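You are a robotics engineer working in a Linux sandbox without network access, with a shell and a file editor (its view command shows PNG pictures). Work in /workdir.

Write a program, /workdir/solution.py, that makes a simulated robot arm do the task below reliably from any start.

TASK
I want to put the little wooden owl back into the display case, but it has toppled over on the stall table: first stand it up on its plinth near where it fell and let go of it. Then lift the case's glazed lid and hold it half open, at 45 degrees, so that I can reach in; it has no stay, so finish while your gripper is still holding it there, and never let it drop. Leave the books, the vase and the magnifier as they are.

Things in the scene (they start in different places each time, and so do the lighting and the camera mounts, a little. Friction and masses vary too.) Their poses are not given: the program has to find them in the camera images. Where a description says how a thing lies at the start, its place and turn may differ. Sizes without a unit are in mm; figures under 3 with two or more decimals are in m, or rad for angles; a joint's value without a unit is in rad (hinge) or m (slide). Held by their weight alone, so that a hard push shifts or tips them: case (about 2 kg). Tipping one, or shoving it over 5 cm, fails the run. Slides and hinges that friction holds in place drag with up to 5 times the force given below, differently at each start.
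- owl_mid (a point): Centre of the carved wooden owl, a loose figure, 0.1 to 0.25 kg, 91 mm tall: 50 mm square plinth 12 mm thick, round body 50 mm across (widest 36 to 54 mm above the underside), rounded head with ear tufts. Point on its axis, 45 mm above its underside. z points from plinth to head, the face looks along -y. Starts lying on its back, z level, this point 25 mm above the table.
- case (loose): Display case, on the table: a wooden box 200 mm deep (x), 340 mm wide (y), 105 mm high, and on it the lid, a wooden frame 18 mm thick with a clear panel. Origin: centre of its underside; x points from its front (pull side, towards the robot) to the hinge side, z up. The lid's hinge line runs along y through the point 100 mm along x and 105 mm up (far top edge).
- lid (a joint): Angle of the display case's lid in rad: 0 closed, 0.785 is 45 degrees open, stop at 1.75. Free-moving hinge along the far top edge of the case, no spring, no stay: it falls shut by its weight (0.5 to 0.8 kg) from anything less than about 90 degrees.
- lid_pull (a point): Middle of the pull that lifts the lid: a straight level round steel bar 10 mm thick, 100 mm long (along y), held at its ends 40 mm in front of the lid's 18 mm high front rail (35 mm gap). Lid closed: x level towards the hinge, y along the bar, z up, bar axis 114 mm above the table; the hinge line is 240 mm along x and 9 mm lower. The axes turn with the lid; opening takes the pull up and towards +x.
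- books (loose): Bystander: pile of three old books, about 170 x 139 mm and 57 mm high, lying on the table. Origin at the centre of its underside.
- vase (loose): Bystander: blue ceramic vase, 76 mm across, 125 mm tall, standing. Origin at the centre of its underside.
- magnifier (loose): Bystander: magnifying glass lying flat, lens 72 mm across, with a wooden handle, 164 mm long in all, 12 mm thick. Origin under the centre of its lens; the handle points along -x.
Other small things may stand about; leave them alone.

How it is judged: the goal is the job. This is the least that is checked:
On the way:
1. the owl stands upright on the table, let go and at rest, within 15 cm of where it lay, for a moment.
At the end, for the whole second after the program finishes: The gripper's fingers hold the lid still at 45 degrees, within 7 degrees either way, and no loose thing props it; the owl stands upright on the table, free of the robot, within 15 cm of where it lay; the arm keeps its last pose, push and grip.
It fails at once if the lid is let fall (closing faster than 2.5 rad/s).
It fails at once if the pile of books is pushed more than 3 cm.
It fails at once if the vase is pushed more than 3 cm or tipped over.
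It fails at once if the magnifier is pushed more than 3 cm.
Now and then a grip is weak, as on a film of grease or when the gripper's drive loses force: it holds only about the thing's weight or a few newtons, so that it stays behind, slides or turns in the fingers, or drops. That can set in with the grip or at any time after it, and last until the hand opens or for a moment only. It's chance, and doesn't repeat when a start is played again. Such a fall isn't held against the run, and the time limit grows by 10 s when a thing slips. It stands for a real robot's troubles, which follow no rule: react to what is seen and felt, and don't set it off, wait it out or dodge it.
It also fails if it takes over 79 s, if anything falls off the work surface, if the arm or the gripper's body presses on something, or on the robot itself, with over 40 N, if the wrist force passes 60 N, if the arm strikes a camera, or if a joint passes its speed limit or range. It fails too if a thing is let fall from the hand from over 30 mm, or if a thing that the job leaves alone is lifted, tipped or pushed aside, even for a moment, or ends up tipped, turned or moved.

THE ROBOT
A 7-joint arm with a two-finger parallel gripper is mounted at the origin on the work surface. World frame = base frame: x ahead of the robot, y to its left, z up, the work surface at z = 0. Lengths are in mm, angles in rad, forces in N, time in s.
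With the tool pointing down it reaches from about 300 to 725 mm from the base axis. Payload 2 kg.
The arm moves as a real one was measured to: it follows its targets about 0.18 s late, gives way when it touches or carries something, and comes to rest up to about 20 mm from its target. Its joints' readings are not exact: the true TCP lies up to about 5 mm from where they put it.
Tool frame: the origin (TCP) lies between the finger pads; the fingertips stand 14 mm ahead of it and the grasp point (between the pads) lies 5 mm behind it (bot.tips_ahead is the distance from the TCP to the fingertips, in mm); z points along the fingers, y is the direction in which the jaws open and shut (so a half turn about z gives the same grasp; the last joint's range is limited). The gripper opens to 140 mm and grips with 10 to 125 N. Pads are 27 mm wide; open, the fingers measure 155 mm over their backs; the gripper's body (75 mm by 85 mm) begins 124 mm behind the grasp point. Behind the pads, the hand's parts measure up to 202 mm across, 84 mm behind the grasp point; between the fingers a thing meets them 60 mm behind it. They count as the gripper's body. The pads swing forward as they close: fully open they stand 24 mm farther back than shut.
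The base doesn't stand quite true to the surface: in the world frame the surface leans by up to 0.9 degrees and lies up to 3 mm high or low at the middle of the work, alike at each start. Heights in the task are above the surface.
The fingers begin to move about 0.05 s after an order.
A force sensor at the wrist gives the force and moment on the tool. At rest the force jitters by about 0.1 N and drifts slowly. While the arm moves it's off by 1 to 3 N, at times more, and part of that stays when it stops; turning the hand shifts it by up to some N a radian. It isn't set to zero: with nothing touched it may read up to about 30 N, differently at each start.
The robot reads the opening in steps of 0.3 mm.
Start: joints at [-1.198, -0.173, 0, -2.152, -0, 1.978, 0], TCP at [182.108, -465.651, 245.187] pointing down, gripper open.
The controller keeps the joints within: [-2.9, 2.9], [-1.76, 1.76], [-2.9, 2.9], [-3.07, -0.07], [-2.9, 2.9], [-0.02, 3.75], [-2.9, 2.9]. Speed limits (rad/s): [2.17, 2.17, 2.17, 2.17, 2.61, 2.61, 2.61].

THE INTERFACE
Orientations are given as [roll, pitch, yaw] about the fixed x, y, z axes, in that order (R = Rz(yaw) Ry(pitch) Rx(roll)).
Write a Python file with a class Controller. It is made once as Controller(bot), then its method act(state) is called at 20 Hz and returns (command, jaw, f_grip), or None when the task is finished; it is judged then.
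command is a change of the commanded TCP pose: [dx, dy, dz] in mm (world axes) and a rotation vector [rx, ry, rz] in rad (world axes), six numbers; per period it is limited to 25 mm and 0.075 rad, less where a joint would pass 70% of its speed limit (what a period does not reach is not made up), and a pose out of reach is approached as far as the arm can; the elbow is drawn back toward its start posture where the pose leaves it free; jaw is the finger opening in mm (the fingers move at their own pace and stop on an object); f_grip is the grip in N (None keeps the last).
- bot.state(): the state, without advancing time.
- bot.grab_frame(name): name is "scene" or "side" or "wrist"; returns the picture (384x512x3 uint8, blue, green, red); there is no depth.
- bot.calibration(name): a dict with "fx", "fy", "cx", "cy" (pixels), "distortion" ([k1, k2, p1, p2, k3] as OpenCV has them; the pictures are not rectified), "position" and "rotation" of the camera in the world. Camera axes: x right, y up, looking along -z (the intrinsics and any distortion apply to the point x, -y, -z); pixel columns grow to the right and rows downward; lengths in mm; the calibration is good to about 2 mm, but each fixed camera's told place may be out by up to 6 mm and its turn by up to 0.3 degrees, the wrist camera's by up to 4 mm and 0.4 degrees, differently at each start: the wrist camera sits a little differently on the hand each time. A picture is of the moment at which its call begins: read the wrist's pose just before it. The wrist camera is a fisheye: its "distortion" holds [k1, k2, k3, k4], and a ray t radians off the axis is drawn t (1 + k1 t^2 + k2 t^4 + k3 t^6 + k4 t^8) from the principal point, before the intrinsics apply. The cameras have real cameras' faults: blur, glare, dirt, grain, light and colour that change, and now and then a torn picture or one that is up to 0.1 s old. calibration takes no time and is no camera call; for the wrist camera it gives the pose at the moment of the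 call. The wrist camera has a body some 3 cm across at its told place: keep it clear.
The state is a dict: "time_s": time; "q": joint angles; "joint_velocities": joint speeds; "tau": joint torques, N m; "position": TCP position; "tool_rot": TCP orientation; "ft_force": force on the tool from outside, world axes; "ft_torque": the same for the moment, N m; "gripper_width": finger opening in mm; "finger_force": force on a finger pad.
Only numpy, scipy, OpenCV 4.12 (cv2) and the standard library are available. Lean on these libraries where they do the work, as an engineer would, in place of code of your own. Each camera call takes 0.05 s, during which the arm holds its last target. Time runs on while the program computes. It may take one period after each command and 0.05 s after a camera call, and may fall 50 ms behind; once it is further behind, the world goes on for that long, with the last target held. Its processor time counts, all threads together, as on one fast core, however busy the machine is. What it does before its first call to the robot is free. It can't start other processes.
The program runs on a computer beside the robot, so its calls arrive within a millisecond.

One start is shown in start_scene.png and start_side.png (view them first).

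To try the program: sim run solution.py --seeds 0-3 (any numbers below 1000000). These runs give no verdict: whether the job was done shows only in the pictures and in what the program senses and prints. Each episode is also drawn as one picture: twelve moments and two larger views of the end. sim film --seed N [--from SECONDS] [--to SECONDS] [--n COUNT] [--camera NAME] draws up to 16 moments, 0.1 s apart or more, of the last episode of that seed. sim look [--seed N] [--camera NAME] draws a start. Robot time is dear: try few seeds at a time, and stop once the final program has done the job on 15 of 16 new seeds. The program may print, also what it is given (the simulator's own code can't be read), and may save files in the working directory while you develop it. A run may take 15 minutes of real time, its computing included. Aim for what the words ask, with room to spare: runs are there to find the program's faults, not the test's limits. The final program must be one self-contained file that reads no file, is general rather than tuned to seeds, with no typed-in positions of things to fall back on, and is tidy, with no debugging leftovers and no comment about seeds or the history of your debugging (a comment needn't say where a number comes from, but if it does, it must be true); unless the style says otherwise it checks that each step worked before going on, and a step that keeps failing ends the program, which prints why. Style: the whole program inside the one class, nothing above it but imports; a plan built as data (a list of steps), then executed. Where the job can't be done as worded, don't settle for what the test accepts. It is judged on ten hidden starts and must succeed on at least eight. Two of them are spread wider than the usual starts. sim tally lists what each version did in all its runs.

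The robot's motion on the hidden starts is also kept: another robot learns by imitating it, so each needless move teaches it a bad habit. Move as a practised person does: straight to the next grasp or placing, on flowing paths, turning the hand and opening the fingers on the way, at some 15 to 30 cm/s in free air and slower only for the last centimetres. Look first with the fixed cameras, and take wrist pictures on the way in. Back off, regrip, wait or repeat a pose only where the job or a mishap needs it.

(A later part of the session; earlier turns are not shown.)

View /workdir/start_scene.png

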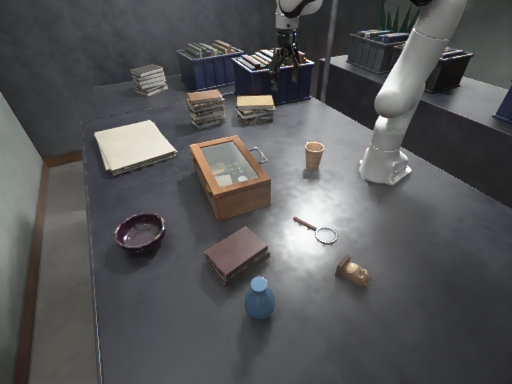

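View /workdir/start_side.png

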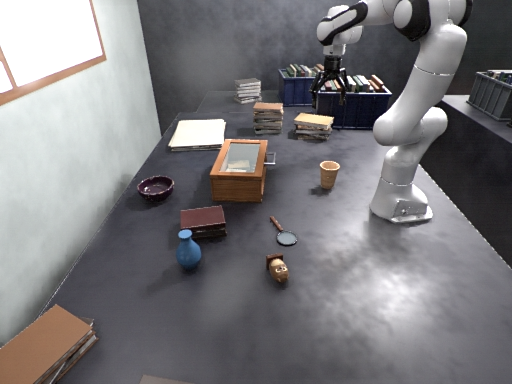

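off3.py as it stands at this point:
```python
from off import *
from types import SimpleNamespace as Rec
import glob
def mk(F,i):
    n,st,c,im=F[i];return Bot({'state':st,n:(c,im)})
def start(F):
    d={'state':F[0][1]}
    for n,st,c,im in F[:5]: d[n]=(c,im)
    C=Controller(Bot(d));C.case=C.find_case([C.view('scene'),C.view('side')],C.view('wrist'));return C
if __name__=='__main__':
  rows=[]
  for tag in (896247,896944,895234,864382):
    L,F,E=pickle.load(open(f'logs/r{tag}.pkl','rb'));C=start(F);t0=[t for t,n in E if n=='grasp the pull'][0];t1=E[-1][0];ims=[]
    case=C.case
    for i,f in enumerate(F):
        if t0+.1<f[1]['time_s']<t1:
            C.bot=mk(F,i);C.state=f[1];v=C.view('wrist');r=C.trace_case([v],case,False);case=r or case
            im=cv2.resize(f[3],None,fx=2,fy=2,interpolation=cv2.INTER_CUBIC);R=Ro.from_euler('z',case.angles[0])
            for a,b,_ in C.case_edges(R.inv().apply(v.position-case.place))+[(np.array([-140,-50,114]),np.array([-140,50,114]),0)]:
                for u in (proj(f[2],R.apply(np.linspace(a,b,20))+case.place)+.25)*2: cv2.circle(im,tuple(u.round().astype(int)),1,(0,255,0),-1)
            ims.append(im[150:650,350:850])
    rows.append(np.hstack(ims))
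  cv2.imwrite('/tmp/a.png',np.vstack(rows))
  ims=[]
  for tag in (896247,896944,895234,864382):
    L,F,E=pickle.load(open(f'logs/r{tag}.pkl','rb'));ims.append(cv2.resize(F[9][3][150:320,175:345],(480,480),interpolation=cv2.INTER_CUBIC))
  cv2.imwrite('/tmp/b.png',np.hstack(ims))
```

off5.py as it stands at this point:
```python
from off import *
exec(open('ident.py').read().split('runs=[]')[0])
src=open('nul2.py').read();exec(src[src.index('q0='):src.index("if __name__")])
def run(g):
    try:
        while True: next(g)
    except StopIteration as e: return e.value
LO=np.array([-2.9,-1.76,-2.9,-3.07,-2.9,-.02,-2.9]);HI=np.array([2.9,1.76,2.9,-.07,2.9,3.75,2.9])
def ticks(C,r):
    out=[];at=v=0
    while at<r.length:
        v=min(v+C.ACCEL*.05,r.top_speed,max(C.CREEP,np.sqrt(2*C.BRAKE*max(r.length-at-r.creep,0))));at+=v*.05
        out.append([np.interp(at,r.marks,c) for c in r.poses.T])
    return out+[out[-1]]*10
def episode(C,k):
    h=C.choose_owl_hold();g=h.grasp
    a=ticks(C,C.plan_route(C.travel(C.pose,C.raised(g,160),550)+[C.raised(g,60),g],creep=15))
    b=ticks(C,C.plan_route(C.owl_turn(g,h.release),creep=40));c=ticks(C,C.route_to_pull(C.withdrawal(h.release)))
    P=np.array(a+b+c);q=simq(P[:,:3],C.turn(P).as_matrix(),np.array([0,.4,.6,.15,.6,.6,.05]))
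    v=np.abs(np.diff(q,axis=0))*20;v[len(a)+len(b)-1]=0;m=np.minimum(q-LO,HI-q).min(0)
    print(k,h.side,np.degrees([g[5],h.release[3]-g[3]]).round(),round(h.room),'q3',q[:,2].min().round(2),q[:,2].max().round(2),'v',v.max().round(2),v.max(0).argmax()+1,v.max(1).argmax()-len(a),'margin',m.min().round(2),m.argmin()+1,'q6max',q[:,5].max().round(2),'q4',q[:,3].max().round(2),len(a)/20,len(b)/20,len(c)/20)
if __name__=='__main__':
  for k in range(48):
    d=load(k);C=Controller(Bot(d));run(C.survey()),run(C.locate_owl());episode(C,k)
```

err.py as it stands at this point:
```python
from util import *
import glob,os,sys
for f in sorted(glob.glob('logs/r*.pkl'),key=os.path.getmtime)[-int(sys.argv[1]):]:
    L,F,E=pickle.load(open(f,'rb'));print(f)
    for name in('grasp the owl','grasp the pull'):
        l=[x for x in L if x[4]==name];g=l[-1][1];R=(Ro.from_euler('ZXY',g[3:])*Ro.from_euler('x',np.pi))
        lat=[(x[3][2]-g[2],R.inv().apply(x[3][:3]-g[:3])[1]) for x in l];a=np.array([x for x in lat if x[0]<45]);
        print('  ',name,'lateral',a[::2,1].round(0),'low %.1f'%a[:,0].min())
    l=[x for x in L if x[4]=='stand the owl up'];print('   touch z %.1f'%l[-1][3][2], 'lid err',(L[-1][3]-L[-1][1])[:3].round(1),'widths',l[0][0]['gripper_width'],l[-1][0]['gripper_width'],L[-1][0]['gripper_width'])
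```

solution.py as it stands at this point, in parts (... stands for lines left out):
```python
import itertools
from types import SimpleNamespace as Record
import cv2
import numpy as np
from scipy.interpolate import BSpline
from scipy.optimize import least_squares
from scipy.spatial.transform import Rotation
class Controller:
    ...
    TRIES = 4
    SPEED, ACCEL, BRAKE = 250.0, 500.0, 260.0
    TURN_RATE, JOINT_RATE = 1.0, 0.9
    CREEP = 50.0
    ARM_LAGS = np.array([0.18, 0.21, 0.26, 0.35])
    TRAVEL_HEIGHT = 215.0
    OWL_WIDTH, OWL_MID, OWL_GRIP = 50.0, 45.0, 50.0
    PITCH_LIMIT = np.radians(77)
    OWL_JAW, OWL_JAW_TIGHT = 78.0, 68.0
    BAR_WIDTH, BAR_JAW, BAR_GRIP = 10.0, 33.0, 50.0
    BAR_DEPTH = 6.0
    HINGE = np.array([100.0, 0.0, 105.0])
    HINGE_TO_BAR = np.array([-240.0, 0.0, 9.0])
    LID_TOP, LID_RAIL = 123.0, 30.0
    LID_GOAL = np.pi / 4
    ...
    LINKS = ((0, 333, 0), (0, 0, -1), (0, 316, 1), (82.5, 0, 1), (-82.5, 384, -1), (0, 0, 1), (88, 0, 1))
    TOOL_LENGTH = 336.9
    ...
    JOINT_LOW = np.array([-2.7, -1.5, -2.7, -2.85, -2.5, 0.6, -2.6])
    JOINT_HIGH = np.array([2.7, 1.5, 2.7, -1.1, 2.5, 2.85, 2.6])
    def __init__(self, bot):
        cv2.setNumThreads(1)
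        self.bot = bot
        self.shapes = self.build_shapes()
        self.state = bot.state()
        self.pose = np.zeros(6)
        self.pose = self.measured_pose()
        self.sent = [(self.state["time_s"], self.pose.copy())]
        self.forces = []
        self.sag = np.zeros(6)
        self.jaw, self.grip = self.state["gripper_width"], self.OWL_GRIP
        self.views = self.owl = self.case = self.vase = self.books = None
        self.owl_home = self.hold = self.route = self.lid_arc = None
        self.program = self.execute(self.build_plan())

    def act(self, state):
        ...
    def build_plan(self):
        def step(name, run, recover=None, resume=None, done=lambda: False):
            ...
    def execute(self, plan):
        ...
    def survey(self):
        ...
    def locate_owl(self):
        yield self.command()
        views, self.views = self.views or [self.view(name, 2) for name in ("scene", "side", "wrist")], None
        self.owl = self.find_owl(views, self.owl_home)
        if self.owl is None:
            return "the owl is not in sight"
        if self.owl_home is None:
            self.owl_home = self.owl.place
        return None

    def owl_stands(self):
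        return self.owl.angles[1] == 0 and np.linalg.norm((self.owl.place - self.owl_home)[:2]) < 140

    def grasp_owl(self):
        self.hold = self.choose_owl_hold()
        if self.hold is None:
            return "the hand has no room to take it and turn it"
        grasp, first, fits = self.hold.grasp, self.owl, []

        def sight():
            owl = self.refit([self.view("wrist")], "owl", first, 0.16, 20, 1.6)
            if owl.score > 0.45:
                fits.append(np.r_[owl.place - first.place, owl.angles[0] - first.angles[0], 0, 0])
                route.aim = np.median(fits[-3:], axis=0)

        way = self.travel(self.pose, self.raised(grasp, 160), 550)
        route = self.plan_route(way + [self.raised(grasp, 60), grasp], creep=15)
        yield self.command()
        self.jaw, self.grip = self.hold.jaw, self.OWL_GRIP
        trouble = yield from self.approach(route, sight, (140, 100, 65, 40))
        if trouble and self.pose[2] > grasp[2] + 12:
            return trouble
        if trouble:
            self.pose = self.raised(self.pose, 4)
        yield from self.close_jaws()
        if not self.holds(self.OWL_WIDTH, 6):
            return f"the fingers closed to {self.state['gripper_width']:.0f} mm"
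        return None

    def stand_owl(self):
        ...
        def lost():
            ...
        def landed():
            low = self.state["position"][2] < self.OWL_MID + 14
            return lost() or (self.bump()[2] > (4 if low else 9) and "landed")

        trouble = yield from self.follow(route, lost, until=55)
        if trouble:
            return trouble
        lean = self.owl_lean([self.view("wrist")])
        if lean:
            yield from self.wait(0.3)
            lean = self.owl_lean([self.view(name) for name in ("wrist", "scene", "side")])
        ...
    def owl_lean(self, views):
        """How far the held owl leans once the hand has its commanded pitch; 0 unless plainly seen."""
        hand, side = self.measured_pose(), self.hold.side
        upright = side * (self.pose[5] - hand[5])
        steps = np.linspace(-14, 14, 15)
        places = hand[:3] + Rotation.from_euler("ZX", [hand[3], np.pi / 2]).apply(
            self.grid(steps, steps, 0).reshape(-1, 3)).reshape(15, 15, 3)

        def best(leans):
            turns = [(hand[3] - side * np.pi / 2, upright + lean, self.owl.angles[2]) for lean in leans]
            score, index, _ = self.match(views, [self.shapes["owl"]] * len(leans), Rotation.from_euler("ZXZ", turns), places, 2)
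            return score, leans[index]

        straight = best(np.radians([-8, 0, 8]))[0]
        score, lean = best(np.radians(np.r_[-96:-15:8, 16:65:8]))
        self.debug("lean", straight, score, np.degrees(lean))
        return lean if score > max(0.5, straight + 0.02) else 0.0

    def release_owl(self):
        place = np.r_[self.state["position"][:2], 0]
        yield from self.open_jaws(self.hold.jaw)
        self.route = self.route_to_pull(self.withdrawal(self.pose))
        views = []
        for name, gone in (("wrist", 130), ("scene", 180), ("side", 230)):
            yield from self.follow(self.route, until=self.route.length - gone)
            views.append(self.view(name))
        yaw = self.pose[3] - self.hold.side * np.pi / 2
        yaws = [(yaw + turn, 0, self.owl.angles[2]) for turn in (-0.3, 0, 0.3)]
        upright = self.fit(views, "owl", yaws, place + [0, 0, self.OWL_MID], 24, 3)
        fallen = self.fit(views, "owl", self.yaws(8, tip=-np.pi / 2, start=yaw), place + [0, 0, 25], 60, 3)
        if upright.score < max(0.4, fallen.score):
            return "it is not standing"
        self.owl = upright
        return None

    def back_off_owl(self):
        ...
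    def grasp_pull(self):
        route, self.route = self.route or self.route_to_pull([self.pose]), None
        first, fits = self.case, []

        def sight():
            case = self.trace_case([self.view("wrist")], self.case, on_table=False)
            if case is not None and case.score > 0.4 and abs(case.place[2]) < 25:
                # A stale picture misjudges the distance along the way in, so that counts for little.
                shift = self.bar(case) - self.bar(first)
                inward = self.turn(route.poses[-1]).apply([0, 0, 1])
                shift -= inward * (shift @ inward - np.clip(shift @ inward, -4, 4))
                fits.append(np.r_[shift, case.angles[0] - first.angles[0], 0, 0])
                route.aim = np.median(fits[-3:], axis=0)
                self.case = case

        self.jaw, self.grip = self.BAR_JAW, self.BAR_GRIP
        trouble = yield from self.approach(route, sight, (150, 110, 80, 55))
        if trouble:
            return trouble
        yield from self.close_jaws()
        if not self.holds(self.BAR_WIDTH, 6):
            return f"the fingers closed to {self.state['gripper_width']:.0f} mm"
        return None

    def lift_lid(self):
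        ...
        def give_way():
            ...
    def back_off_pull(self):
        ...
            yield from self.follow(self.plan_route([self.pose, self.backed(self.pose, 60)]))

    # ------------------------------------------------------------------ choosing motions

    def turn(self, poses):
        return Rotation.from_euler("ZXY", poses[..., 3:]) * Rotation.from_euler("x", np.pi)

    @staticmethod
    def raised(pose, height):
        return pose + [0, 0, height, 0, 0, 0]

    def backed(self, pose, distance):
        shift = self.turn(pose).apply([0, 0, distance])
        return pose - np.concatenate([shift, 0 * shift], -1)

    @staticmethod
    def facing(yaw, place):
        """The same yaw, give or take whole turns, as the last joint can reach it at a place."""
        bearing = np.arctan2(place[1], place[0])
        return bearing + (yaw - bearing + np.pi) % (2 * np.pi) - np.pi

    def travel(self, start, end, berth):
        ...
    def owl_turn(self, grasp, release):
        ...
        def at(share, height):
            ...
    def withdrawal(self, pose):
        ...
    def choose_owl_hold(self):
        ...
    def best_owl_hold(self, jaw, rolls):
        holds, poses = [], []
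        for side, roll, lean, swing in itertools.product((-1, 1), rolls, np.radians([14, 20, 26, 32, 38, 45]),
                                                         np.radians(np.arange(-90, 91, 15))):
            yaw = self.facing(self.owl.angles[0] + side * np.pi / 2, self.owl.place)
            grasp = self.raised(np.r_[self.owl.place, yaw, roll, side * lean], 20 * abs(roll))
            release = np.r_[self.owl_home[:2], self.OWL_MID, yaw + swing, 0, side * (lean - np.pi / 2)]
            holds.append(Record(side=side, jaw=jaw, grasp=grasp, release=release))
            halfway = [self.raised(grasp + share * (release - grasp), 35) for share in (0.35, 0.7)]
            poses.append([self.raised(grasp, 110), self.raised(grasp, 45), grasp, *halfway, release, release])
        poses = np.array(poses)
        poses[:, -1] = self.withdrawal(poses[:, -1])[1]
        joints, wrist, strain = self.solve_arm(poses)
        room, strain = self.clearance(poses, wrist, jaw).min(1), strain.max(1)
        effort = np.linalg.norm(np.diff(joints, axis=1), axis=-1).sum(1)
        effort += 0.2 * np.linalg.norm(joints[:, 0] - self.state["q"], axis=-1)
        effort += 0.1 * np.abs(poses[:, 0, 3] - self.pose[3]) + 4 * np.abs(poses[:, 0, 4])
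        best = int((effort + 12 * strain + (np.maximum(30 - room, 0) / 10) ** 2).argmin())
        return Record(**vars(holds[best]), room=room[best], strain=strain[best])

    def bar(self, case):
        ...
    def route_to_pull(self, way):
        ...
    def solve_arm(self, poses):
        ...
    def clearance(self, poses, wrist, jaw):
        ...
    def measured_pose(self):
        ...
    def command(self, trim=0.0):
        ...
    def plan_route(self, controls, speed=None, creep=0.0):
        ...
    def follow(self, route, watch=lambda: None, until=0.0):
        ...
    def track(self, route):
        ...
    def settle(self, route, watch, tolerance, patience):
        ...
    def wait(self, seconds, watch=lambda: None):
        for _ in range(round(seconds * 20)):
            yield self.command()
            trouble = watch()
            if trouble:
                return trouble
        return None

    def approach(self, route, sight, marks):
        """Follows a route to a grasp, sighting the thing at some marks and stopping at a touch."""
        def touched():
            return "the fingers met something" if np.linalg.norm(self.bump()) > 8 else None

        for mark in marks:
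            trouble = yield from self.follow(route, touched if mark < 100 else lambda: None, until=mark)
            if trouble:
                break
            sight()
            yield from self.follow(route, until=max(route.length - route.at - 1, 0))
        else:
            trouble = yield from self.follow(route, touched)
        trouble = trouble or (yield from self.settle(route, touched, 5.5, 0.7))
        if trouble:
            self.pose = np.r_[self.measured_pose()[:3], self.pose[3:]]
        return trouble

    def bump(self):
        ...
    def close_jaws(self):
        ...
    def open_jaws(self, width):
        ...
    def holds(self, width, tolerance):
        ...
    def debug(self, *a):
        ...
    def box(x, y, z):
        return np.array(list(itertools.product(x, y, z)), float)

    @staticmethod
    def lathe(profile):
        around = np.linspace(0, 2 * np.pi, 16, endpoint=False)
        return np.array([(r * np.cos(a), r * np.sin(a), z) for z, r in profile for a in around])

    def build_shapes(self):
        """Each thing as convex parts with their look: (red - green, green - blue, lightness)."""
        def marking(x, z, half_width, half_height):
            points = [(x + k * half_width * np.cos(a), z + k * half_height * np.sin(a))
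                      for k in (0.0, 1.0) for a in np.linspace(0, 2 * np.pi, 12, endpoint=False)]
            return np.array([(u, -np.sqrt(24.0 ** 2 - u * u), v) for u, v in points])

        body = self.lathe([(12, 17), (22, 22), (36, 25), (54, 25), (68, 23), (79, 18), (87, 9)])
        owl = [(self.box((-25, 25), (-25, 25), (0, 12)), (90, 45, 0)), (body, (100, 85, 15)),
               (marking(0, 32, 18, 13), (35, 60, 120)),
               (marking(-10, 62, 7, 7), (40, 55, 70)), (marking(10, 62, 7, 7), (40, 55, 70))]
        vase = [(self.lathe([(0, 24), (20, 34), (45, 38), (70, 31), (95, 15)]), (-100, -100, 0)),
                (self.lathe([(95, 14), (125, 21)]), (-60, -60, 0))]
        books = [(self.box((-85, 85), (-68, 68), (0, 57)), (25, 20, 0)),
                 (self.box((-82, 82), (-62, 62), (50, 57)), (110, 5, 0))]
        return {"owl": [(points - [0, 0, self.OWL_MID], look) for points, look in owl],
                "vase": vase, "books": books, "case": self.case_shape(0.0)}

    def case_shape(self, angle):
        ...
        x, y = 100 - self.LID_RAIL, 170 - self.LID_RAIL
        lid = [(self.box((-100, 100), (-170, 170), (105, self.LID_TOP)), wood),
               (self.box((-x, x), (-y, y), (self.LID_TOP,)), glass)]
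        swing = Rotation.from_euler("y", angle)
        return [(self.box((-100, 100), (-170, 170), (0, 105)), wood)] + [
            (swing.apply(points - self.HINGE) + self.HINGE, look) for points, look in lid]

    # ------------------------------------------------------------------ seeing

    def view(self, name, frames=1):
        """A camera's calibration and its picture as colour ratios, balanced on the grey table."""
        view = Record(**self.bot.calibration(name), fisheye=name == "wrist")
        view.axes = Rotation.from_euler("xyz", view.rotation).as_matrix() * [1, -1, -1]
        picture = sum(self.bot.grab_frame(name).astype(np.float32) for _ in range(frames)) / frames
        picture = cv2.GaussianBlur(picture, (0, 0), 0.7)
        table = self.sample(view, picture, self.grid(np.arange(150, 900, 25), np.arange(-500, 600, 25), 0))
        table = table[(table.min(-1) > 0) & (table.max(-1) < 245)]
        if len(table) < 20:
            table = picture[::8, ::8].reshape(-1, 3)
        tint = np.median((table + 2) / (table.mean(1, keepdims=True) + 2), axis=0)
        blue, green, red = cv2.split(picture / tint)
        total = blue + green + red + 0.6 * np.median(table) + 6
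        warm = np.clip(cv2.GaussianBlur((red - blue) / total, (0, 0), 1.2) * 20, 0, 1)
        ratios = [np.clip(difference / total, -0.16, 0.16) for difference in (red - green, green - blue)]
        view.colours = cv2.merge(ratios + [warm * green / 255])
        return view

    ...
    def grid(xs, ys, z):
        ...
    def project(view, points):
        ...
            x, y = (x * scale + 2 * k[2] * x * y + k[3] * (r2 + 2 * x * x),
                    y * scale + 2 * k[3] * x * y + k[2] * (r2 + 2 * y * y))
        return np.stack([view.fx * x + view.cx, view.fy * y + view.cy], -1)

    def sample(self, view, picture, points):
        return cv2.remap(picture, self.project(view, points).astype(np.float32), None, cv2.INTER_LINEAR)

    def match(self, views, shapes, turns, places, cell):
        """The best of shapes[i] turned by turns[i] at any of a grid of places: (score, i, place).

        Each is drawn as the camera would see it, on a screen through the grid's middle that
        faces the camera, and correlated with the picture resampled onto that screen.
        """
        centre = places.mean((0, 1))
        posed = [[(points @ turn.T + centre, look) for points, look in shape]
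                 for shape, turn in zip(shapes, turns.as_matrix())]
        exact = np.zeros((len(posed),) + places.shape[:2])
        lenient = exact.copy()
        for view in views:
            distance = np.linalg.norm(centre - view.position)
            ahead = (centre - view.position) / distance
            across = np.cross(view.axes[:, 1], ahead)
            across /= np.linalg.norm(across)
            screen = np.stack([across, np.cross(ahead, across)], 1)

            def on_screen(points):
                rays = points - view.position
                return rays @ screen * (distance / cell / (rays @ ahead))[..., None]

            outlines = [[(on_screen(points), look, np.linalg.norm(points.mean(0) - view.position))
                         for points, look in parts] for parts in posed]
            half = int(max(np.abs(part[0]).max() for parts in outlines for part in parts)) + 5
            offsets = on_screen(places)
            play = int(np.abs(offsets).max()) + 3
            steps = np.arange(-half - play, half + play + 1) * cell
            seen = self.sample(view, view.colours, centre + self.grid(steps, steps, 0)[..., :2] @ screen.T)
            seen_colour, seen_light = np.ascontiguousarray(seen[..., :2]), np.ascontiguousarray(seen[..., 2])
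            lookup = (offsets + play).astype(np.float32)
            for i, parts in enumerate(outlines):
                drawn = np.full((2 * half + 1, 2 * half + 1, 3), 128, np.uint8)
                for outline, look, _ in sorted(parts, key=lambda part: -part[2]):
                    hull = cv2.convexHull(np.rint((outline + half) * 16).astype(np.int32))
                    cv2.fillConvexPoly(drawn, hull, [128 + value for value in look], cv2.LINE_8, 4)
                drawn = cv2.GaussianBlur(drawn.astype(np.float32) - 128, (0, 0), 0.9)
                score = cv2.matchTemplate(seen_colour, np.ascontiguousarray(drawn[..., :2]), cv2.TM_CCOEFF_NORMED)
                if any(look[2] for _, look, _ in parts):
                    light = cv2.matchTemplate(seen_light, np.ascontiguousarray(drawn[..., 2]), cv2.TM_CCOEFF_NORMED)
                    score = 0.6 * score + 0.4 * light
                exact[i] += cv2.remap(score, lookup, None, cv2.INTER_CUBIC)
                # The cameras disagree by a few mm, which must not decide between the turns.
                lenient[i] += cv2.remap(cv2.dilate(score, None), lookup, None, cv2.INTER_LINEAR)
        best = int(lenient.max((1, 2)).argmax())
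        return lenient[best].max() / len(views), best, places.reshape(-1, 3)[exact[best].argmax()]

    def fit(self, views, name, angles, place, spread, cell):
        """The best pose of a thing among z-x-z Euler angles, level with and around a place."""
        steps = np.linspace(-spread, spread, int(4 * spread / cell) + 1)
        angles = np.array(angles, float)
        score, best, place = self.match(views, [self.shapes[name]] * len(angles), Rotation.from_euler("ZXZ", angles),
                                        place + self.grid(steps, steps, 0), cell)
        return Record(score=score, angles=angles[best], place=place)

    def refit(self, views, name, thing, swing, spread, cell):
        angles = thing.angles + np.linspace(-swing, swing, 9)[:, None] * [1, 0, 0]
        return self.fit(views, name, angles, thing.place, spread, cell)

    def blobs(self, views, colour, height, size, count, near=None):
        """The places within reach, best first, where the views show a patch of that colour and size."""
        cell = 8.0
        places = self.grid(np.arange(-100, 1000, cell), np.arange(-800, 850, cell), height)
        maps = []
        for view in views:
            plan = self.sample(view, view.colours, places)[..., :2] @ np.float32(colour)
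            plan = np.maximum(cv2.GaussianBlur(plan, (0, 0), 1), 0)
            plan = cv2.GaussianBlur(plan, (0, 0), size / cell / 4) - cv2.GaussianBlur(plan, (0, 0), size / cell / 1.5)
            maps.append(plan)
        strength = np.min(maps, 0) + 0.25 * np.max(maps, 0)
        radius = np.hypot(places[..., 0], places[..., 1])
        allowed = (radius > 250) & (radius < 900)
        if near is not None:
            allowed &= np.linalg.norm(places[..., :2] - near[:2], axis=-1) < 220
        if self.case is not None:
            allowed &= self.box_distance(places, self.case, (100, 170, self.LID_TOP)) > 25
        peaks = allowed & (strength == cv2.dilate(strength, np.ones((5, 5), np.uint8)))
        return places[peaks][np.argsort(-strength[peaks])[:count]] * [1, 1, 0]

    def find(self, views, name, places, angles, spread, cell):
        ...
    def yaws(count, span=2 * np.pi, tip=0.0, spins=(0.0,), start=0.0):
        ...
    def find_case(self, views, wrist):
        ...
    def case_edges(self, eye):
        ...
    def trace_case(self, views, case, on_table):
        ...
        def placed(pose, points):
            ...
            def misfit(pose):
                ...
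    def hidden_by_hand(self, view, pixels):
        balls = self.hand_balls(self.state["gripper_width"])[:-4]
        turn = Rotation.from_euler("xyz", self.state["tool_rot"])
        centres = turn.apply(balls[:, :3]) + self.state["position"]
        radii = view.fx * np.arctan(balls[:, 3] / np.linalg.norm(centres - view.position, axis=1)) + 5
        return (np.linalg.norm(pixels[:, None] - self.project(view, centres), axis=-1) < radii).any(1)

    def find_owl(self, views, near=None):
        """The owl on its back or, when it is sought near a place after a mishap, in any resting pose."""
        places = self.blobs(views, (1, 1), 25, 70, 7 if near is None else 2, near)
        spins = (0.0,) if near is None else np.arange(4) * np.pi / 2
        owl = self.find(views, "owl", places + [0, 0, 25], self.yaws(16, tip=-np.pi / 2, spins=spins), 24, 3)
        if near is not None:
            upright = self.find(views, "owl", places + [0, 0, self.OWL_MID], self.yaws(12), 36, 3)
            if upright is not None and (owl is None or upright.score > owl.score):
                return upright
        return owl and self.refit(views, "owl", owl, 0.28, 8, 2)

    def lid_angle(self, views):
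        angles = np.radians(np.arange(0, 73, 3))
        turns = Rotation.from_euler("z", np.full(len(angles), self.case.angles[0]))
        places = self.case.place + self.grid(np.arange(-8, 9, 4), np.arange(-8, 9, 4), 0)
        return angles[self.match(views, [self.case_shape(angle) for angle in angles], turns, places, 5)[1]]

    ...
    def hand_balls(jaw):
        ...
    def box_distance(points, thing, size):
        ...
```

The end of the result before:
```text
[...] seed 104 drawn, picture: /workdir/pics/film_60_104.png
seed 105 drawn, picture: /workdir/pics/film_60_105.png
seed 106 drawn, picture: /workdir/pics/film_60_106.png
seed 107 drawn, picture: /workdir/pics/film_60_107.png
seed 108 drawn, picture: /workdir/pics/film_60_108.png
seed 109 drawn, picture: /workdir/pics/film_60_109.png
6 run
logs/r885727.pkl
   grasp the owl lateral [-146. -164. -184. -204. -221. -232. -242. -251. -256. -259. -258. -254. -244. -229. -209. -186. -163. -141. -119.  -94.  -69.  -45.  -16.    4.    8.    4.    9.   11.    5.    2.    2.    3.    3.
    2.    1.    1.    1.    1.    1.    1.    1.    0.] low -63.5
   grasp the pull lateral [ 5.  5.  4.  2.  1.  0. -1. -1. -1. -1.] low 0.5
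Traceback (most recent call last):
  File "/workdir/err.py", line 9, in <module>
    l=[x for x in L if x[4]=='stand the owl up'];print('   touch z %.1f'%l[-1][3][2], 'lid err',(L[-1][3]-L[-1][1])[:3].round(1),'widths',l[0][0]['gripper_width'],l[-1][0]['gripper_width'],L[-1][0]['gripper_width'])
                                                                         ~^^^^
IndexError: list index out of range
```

```bash
cd /workdir; cat > off7.py <<'E'
from off3 import *
ims=[]
for tag in (885727,882000):
    L,F,E=pickle.load(open(f'logs/r{tag}.pkl','rb'));C=start(F);v=[C.view('scene'),C.view('side')]
    P=C.blobs(v,(1,1),25,70,10)
    for p in P:
        print(p,[ (round(float(r.score),2),r.place.round(),round(np.degrees(r.angles[0]))) for r in (C.fit(vv,'owl',C.yaws(16,tip=-np.pi/2),p+[0,0,25],24,3) for vv in (v,v[:1],v[1:]))])
    f=lambda v:(np.dstack([v.colours[...,2]*400,v.colours[...,1]*2000,v.colours[...,0]*1600])).clip(0,255).astype(np.uint8)
    ims.append(np.hstack([F[0][3],F[2][3],f(v[0]),f(v[1])]))
cv2.imwrite('/tmp/a.png',np.vstack(ims))
E
python3 off7.py
```

View /tmp/a.png

```text
[ 580. -408.    0.] [(0.41, array([ 571., -392.,   25.]), 45), (0.49, array([ 566., -396.,   25.]), 270), (0.48, array([ 584., -417.,   25.]), 22)]
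[ 204. -184.    0.] [(0.53, array([ 210., -168.,   25.]), 338), (0.55, array([ 220., -164.,   25.]), 315), (0.55, array([ 202., -169.,   25.]), 0)]
[548. 168.   0.] [(0.52, array([545., 158.,  25.]), 45), (0.61, array([551., 154.,  25.]), 45), (0.46, array([539., 162.,  25.]), 22)]
[ 516. -264.    0.] [(0.36, array([ 531., -288.,   25.]), 22), (0.46, array([ 496., -249.,   25.]), 22), (0.42, array([ 540., -284.,   25.]), 22)]
[ 508. -240.    0.] [(0.34, array([ 524., -264.,   25.]), 22), (0.46, array([ 487., -218.,   25.]), 22), (0.39, array([ 532., -264.,   25.]), 22)]
[ 524. -288.    0.] [(0.37, array([ 538., -312.,   25.]), 22), (0.46, array([ 516., -312.,   25.]), 22), (0.43, array([ 546., -296.,   25.]), 22)]
[ 500. -208.    0.] [(0.31, array([ 514., -232.,   25.]), 22), (0.45, array([ 486., -214.,   25.]), 22), (0.32, array([ 524., -230.,   25.]), 22)]
[ 532. -320.    0.] [(0.38, array([ 548., -344.,   25.]), 22), (0.46, array([ 526., -344.,   25.]), 22), (0.43, array([ 547., -296.,   25.]), 22)]
[ 492. -184.    0.] [(0.3, array([ 506., -206.,   25.]), 22), (0.45, array([ 484., -208.,   25.]), 22), (0.36, array([ 510., -160.,   25.]), 180)]
[764. 208.   0.] [(0.43, array([761., 184.,  25.]), 315), (0.41, array([761., 184.,  25.]), 338), (0.45, array([766., 184.,  25.]), 315)]
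[ 204. -168.    0.] [(0.54, array([ 207., -158.,   25.]), 338), (0.57, array([ 183., -192.,   25.]), 315), (0.55, array([ 207., -159.,   25.]), 338)]
[ 484. -448.    0.] [(0.46, array([ 482., -444.,   25.]), 22), (0.49, array([ 498., -439.,   25.]), 247), (0.53, array([ 480., -424.,   25.]), 0)]
[604. 240.   0.] [(0.57, array([601., 264.,  25.]), 0), (0.75, array([601., 264.,  25.]), 0), (0.42, array([607., 264.,  25.]), 338)]
[ 148. -280.    0.] [(0.48, array([ 160., -256.,   25.]), 158), (0.59, array([ 139., -256.,   25.]), 158), (0.55, array([ 172., -256.,   25.]), 0)]
[ 228. -800.    0.] [(0.29, array([ 236., -824.,   25.]), 270), (0.28, array([ 220., -824.,   25.]), 270), (0.34, array([ 252., -824.,   25.]), 202)]
[748. 128.   0.] [(0.43, array([746., 107.,  25.]), 338), (0.4, array([745., 110.,  25.]), 338), (0.45, array([745., 104.,  25.]), 315)]
[ 580. -480.    0.] [(0.42, array([ 577., -468.,   25.]), 90), (0.46, array([ 600., -456.,   25.]), 158), (0.47, array([ 578., -483.,   25.]), 90)]
[668. 152.   0.] [(0.27, array([666., 142.,  25.]), 45), (0.37, array([666., 146.,  25.]), 45), (0.24, array([644., 128.,  25.]), 22)]
[ 116. -760.    0.] [(0.26, array([  94., -784.,   25.]), 0), (0.28, array([  92., -784.,   25.]), 338), (0.26, array([ 101., -784.,   25.]), 0)]
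[ 244. -648.    0.] [(0.18, array([ 268., -672.,   25.]), 338), (0.21, array([ 268., -672.,   25.]), 315), (0.17, array([ 260., -672.,   25.]), 338)]
```

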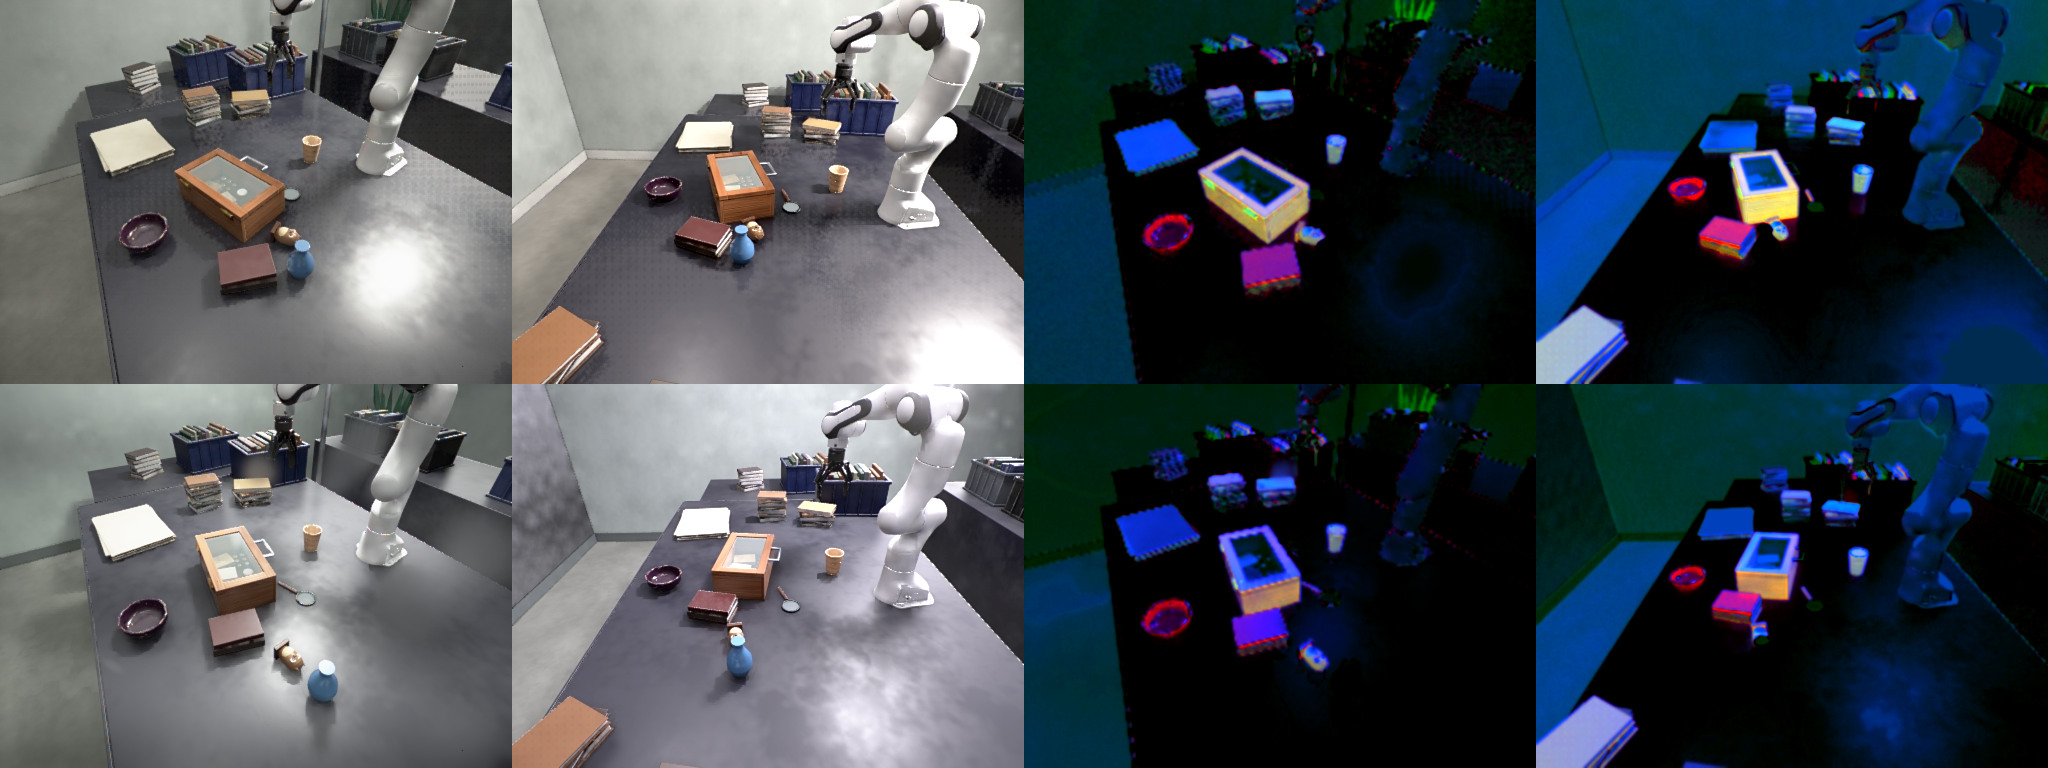

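```bash
cd /workdir; python3 - <<'E'
s=open('solution.py').read()
def rep(a,b,new):
    global s
    i=s.index(a);j=s.index(b,i);s=s[:i]+new+s[j:]
rep("    def build_shapes","    # ------------------------------------------------------------------ seeing",'''    @staticmethod
    def part(points, look, normals=None):
        """A convex part. Its look is (red - green, green - blue, lightness); a marking has normals."""
        return Record(points=points, look=look, normals=normals)

    def build_shapes(self):
        profile = np.array([(12, 17), (22, 22), (36, 25), (54, 25), (68, 23), (79, 18), (87, 9)], float)
        mid = np.array([0, 0, self.OWL_MID])

        def marking(x, z, half_width, half_height, look):
            ring = np.outer([0.3, 0.65, 1], np.exp(2j * np.pi * np.arange(16) / 16)).ravel()
            x, z = x + half_width * ring.real, z + half_height * ring.imag
            points = np.c_[x, -np.sqrt(np.interp(z, *profile.T) ** 2 - x ** 2), z] - mid
            return self.part(points, look, points / np.square([25, 25, 48]))

        owl = [self.part(self.box((-25, 25), (-25, 25), (0, 12)) - mid, (90, 45, 0)),
               self.part(self.lathe(profile) - mid, (100, 85, 15)), marking(0, 32, 18, 13, (35, 60, 120)),
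               marking(-10, 62, 7, 7, (40, 55, 70)), marking(10, 62, 7, 7, (40, 55, 70))]
        vase = [self.part(self.lathe([(0, 24), (20, 34), (45, 38), (70, 31), (95, 15)]), (-100, -100, 0)),
                self.part(self.lathe([(95, 14), (125, 21)]), (-60, -60, 0))]
        books = [self.part(self.box((-85, 85), (-68, 68), (0, 57)), (25, 20, 0)),
                 self.part(self.box((-82, 82), (-62, 62), (50, 57)), (110, 5, 0))]
        return {"owl": owl, "vase": vase, "books": books, "case": self.case_shape(0.0)}

    def case_shape(self, angle):
        def swung(points):
            return Rotation.from_euler("y", angle).apply(points - self.HINGE) + self.HINGE

        wood, glass = (110, 90, 0), (10, 25, 0)
        x, y = 100 - self.LID_RAIL, 170 - self.LID_RAIL
        return [self.part(self.box((-100, 100), (-170, 170), (0, 105)), wood),
                self.part(swung(self.box((-100, 100), (-170, 170), (105, self.LID_TOP))), wood),
                self.part(swung(self.box((-x, x), (-y, y), (self.LID_TOP,))), glass)]

''')
s=s.replace('fisheye=name == "wrist")','fisheye=name == "wrist", visible=None)')
s=s.replace('''    @staticmethod
    def grid(''','''    def owl_view(self, name, frames=1):
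        return self.blanked(self.view(name, frames))

    def blanked(self, view):
        """A fixed camera's view without the case, vase and books, which may hide or touch the owl."""
        if view.fisheye:
            return view
        visible = np.ones(view.colours.shape[:2], np.float32)
        for name, thing in (("case", self.case), ("vase", self.vase), ("books", self.books)):
            for part in self.shapes[name] if thing else ():
                outline = self.project(view, Rotation.from_euler("ZXZ", thing.angles).apply(part.points) + thing.place)
                cv2.fillConvexPoly(visible, cv2.convexHull(np.rint(outline).astype(np.int32)), 0)
        view.visible = cv2.erode(visible, None, iterations=2)
        view.colours = np.maximum(view.colours, -0.03) * view.visible[..., None]
        return view

    @staticmethod
    def grid(''')
rep("    def match(","    def fit(",'''    def match(self, views, shapes, turns, places, cell):
        """The best of shapes[i] turned by turns[i] at any of a grid of places: (score, i, place)."""
        exact = lenient = weight = 0
        for view in views:
            scores, lookup, seen_share = self.correlate(view, shapes, turns.as_matrix(), places, cell)
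            share = np.array([cv2.remap(share, lookup, None, cv2.INTER_LINEAR) for share in seen_share])
            exact += share * [cv2.remap(score, lookup, None, cv2.INTER_CUBIC) for score in scores]
            # The cameras disagree by a few mm, which must not decide between the turns.
            lenient += share * [cv2.remap(cv2.dilate(score, None), lookup, None, cv2.INTER_LINEAR) for score in scores]
            weight += share
        lenient /= weight
        best = int(lenient.max((1, 2)).argmax())
        return lenient[best].max(), best, places.reshape(-1, 3)[(exact / weight)[best].argmax()]

    def correlate(self, view, shapes, turns, places, cell):
        """Draws each turned shape on a screen that faces the camera and slides it over the picture.

        Returns the maps of likeness, where the places fall on them, and the maps of how much
        of the shape is in plain view.
        """
        centre = places.mean((0, 1))
        distance = np.linalg.norm(centre - view.position)
        ahead = (centre - view.position) / distance
        across = np.cross(view.axes[:, 1], ahead)
        across /= np.linalg.norm(across)
        screen = np.stack([across, np.cross(ahead, across)], 1)

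        def on_screen(rays):
            return rays @ screen * (distance / cell / (rays @ ahead))[..., None]

        def outlines(shape, turn):
            parts = []
            for part in shape:
                rays = part.points @ turn.T + centre - view.position
                depth = np.linalg.norm(rays.mean(0))
                if part.normals is not None:
                    rays, depth = rays[(part.normals @ turn.T * rays).sum(1) < 0], 0
                if len(rays) > 2:
                    parts.append((depth, on_screen(rays), part.look))
            return sorted(parts, key=lambda part: -part[0])

        def slid(picture, pattern, method=cv2.TM_CCOEFF_NORMED):
            return cv2.matchTemplate(np.ascontiguousarray(picture), np.ascontiguousarray(pattern), method)

        drawings = [outlines(shape, turn) for shape, turn in zip(shapes, turns)]
        half = int(max(np.abs(outline).max() for parts in drawings for _, outline, _ in parts)) + 5
        offsets = on_screen(places - view.position)
        play = int(np.abs(offsets).max()) + 3
        steps = np.arange(-half - play, half + play + 1) * cell
        points = centre + self.grid(steps, steps, 0)[..., :2] @ screen.T
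        seen = self.sample(view, view.colours, points)
        visible = None if view.visible is None else self.sample(view, view.visible, points)
        scores, shares = [], []
        for parts in drawings:
            drawn = np.full((2 * half + 1, 2 * half + 1, 3), 128, np.uint8)
            for _, outline, look in parts:
                hull = cv2.convexHull(np.rint((outline + half) * 16).astype(np.int32))
                cv2.fillConvexPoly(drawn, hull, [128 + value for value in look], cv2.LINE_8, 4)
            drawn = cv2.GaussianBlur(drawn.astype(np.float32) - 128, (0, 0), 0.9)
            score = slid(seen[..., :2], drawn[..., :2])
            if drawn[..., 2].any():
                score = 0.6 * score + 0.4 * slid(seen[..., 2], drawn[..., 2])
            share = np.ones_like(score)
            if visible is not None:
                share = slid(visible, drawn[..., 1] / drawn[..., 1].sum(), cv2.TM_CCORR).clip(0.05, 1)
            scores.append(score / np.sqrt(np.maximum(share, 0.6)))
            shares.append(share)
        return scores, (offsets + play).astype(np.float32), shares

''')
s=s.replace('''views, self.views = self.views or [self.view(name, 2) for name in ("scene", "side", "wrist")], None
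        self.owl = self.find_owl(views, self.owl_home)
        if self.owl is None:
            return "the owl is not in sight"
        if self.owl_home is None:
            self.owl_home = self.owl.place
        return None
''','''cameras = ("scene", "side") if self.owl_home is None else ("scene", "side", "wrist")
        views, self.views = self.views or [self.view(name, 2) for name in cameras], None
        owl = self.find_owl([self.blanked(view) for view in views], self.owl_home)
        if owl is None:
            return "the owl is not in sight"
        self.owl = owl
        return None
''')
s=s.replace("return self.owl.angles[1] == 0 and np","return self.owl.angles[1] == 0 and np")
s=s.replace("release = np.r_[self.owl_home[:2],","release = np.r_[home[:2],").replace("        holds, poses = [], []\n","        holds, poses = [], []\n        home = self.owl.place if self.owl_home is None else self.owl_home\n")
s=s.replace('''            if owl.score > 0.45:
                fits''','''            if owl.score > 0.62:
                fits''')
s=s.replace('''        trouble = yield from self.approach(route, sight, (140, 100, 65, 40))
''','''        trouble = yield from self.sight_on_way(route, sight, (150, 110, 80))
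        if not fits:
            self.decoys.append(first.place)
            return "from close by it does not look like the owl"
        if self.owl_home is None:
            self.owl_home = first.place
        trouble = yield from self.arrive(route, sight, (45,))
''').replace("        trouble = yield from self.sight_on_way","        yield from self.sight_on_way")
s=s.replace('''        trouble = yield from self.approach(route, sight, (150, 110, 80, 55))
''','''        yield from self.sight_on_way(route, sight, (150, 110, 80))
        trouble = yield from self.arrive(route, sight, (55,))
''')
rep("    def approach(","    def bump(",'''    def sight_on_way(self, route, sight, marks):
        """Follows a route, taking a sight when each of some lengths of it is left."""
        for mark in marks:
            yield from self.follow(route, until=mark)
            sight()
            yield from self.follow(route, until=max(route.length - route.at - 1, 0))

    def arrive(self, route, sight, mark):
        """Follows a route to its end, with a last sight, and stops if the fingers touch anything."""
        def touched():
            return "the fingers met something" if np.linalg.norm(self.bump()) > 8 else None

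        trouble = yield from self.follow(route, touched, until=mark)
        if not trouble:
            sight()
            trouble = (yield from self.follow(route, touched)) or (yield from self.settle(route, touched, 5.5, 0.7))
        if trouble:
            self.pose = np.r_[self.state["position"], self.pose[3:]]
        return trouble

''')
s=s.replace("sight, (45,))","sight, 45)").replace("sight, (55,))","sight, 55)")
s=s.replace("        self.forces = []\n","        self.forces, self.decoys = [], []\n")
s=s.replace('''self.owl_lean([self.view(name) for''','''self.owl_lean([self.owl_view(name) for''').replace("views.append(self.view(name))","views.append(self.owl_view(name))")
s=s.replace("    def owl_view(self, name, frames=1):\n        return self.blanked(self.view(name, frames))","    def owl_view(self, name):\n        return self.blanked(self.view(name))")
rep("    def find_owl","    def lid_angle",'''    def find_owl(self, views, near):
        """The owl on its back or, when it is sought near a place after a mishap, in any resting pose."""
        places = self.blobs(views, (1, 1), 25, 70, 6 if near is None else 2, near)
        spins = (0.0,) if near is None else np.arange(4) * np.pi / 2
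        lying = self.yaws(16, tip=-np.pi / 2, spins=spins)
        fits = [self.fit(views, "owl", lying, place + [0, 0, 25], 33, 3) for place in places]
        if near is None:
            fits = [fit for fit in fits if all(np.linalg.norm(fit.place - decoy) > 60 for decoy in self.decoys)] or fits
        else:
            fits += [self.fit(views, "owl", self.yaws(12), place + [0, 0, self.OWL_MID], 39, 3) for place in places]
        owl = max(fits, key=lambda fit: fit.score, default=None)
        if owl is None or owl.score < 0.45:
            return None
        return self.refit(views, "owl", owl, 0.28, 10, 2)

''')
s=s.replace('''        if self.case is not None:
            allowed &= self.box_distance(places, self.case, (100, 170, self.LID_TOP)) > 25
''','''        if self.case is not None:
            allowed &= self.box_distance(places, self.case, (100, 170, self.LID_TOP)) > 25
''')
s=s.replace("np.r_[-96:-15:8, 16:65:8]","np.r_[-96:-23:8, 24:65:8]")
open('solution.py','w').write(s)
E
cat > off8.py <<'E'
from off3 import *
from off5 import run
def first(F):
    d={'state':F[0][1]}
    for n,st,c,im in F[:5]: d[n]=(c,im)
    return d
sets=[(k,load(k)) for k in range(48)]+[(f[6:12],first(pickle.load(open(f,'rb'))[1])) for f in sorted(glob.glob('logs/r*.pkl'))]
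for k,d in sets:
    C=Controller(Bot(d));sc=[];fit=C.fit
    t0=time.process_time();run(C.survey())
    C.fit=lambda *a:(sc.append(fit(*a)),sc[-1])[1]
    run(C.locate_owl());o=C.owl;other=max([s.score for s in sc if np.linalg.norm(s.place-o.place)>80])
    print(k,'%.2f/%.2f'%(o.score,other),'%.0f'%np.degrees(o.angles[0]),'' if C.books else 'nobooks',end=' | ')
print(time.process_time()-t0)
for f in sorted(glob.glob('logs/r*.pkl')):
    L,F,E=pickle.load(open(f,'rb'))
    if len(E)!=7 or '885727' in f: continue
    C=Controller(Bot(first(F)));run(C.survey());run(C.locate_owl());C.hold=Rec(side=-1)
    i=9;C.bot=mk(F,i);C.state=F[i][1];C.pose=[l for l in L if l[0]['time_s']<=F[i][1]['time_s']-.01][-1][1];C.debug=lambda *a:print(f,np.array(a[1:]))
    C.owl_lean([C.view('wrist')])
E
python3 off8.py
```

```text
0 0.83/0.55 35  | 1 0.89/0.60 -4  | 2 0.81/0.58 8  | 3 0.80/0.47 12  | 4 0.88/0.54 4  | 5 0.81/0.50 10  | 6 0.81/0.50 14  | 7 0.86/0.60 45  | 8 0.80/0.58 27  | 9 0.87/0.58 59  | 10 0.86/0.59 12  | 11 0.88/0.55 59  | 12 0.88/0.58 45  | 13 0.87/0.53 14  | 14 0.92/0.55 35  | 15 0.89/0.54 41  | 16 0.88/0.50 45  | 17 0.83/0.53 59  | 18 0.88/0.53 350  | 19 0.87/0.43 350  | 20 0.92/0.52 27  | 21 0.83/0.49 45  | 22 0.77/0.50 41  | 23 0.87/0.56 0  | 24 0.88/0.56 22  | 25 0.90/0.51 18  | 26 0.87/0.56 45  | 27 0.81/0.61 33  | 28 0.83/0.53 4  | 29 0.79/0.54 37  | 30 0.89/0.50 53  | 31 0.87/0.57 49  | 32 0.86/0.56 41  | 33 0.90/0.58 14  | 34 0.84/0.56 14  | 35 0.88/0.54 41  | 36 0.79/0.55 45  | 37 0.79/0.57 53  | 38 0.85/0.53 14  | 39 0.90/0.55 18  | 40 0.89/0.57 14  | 41 0.82/0.58 8  | 42 0.81/0.50 41 nobooks | 43 0.88/0.59 27  | 44 0.88/0.57 8  | 45 0.83/0.54 45  | 46 0.84/0.56 37  | 47 0.84/0.59 22  | 858992 0.83/0.57 22  | 864382 0.80/0.54 35  | 868704 0.80/0.57 49  | 878655 0.85/0.56 59  | 882000 0.78/0.52 8  | 885727 0.84/0.51 35  | 892578 0.71/0.61 41  | 895234 0.83/0.59 33  | 896247 0.86/0.52 37  | 896944 0.88/0.49 14  | 0.6522800039999979
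logs/r858992.pkl [  0.71   0.75 -88.  ]
logs/r864382.pkl [ 0.76  0.76 64.  ]
logs/r868704.pkl [ 0.69  0.77 64.  ]
logs/r878655.pkl [  0.77   0.78 -80.  ]
logs/r882000.pkl [  0.7    0.68 -88.  ]
logs/r892578.pkl [  0.8    0.77 -80.  ]
logs/r895234.pkl [ 0.75  0.78 64.  ]
logs/r896247.pkl [  0.69   0.77 -88.  ]
logs/r896944.pkl [  0.71   0.75 -88.  ]
```

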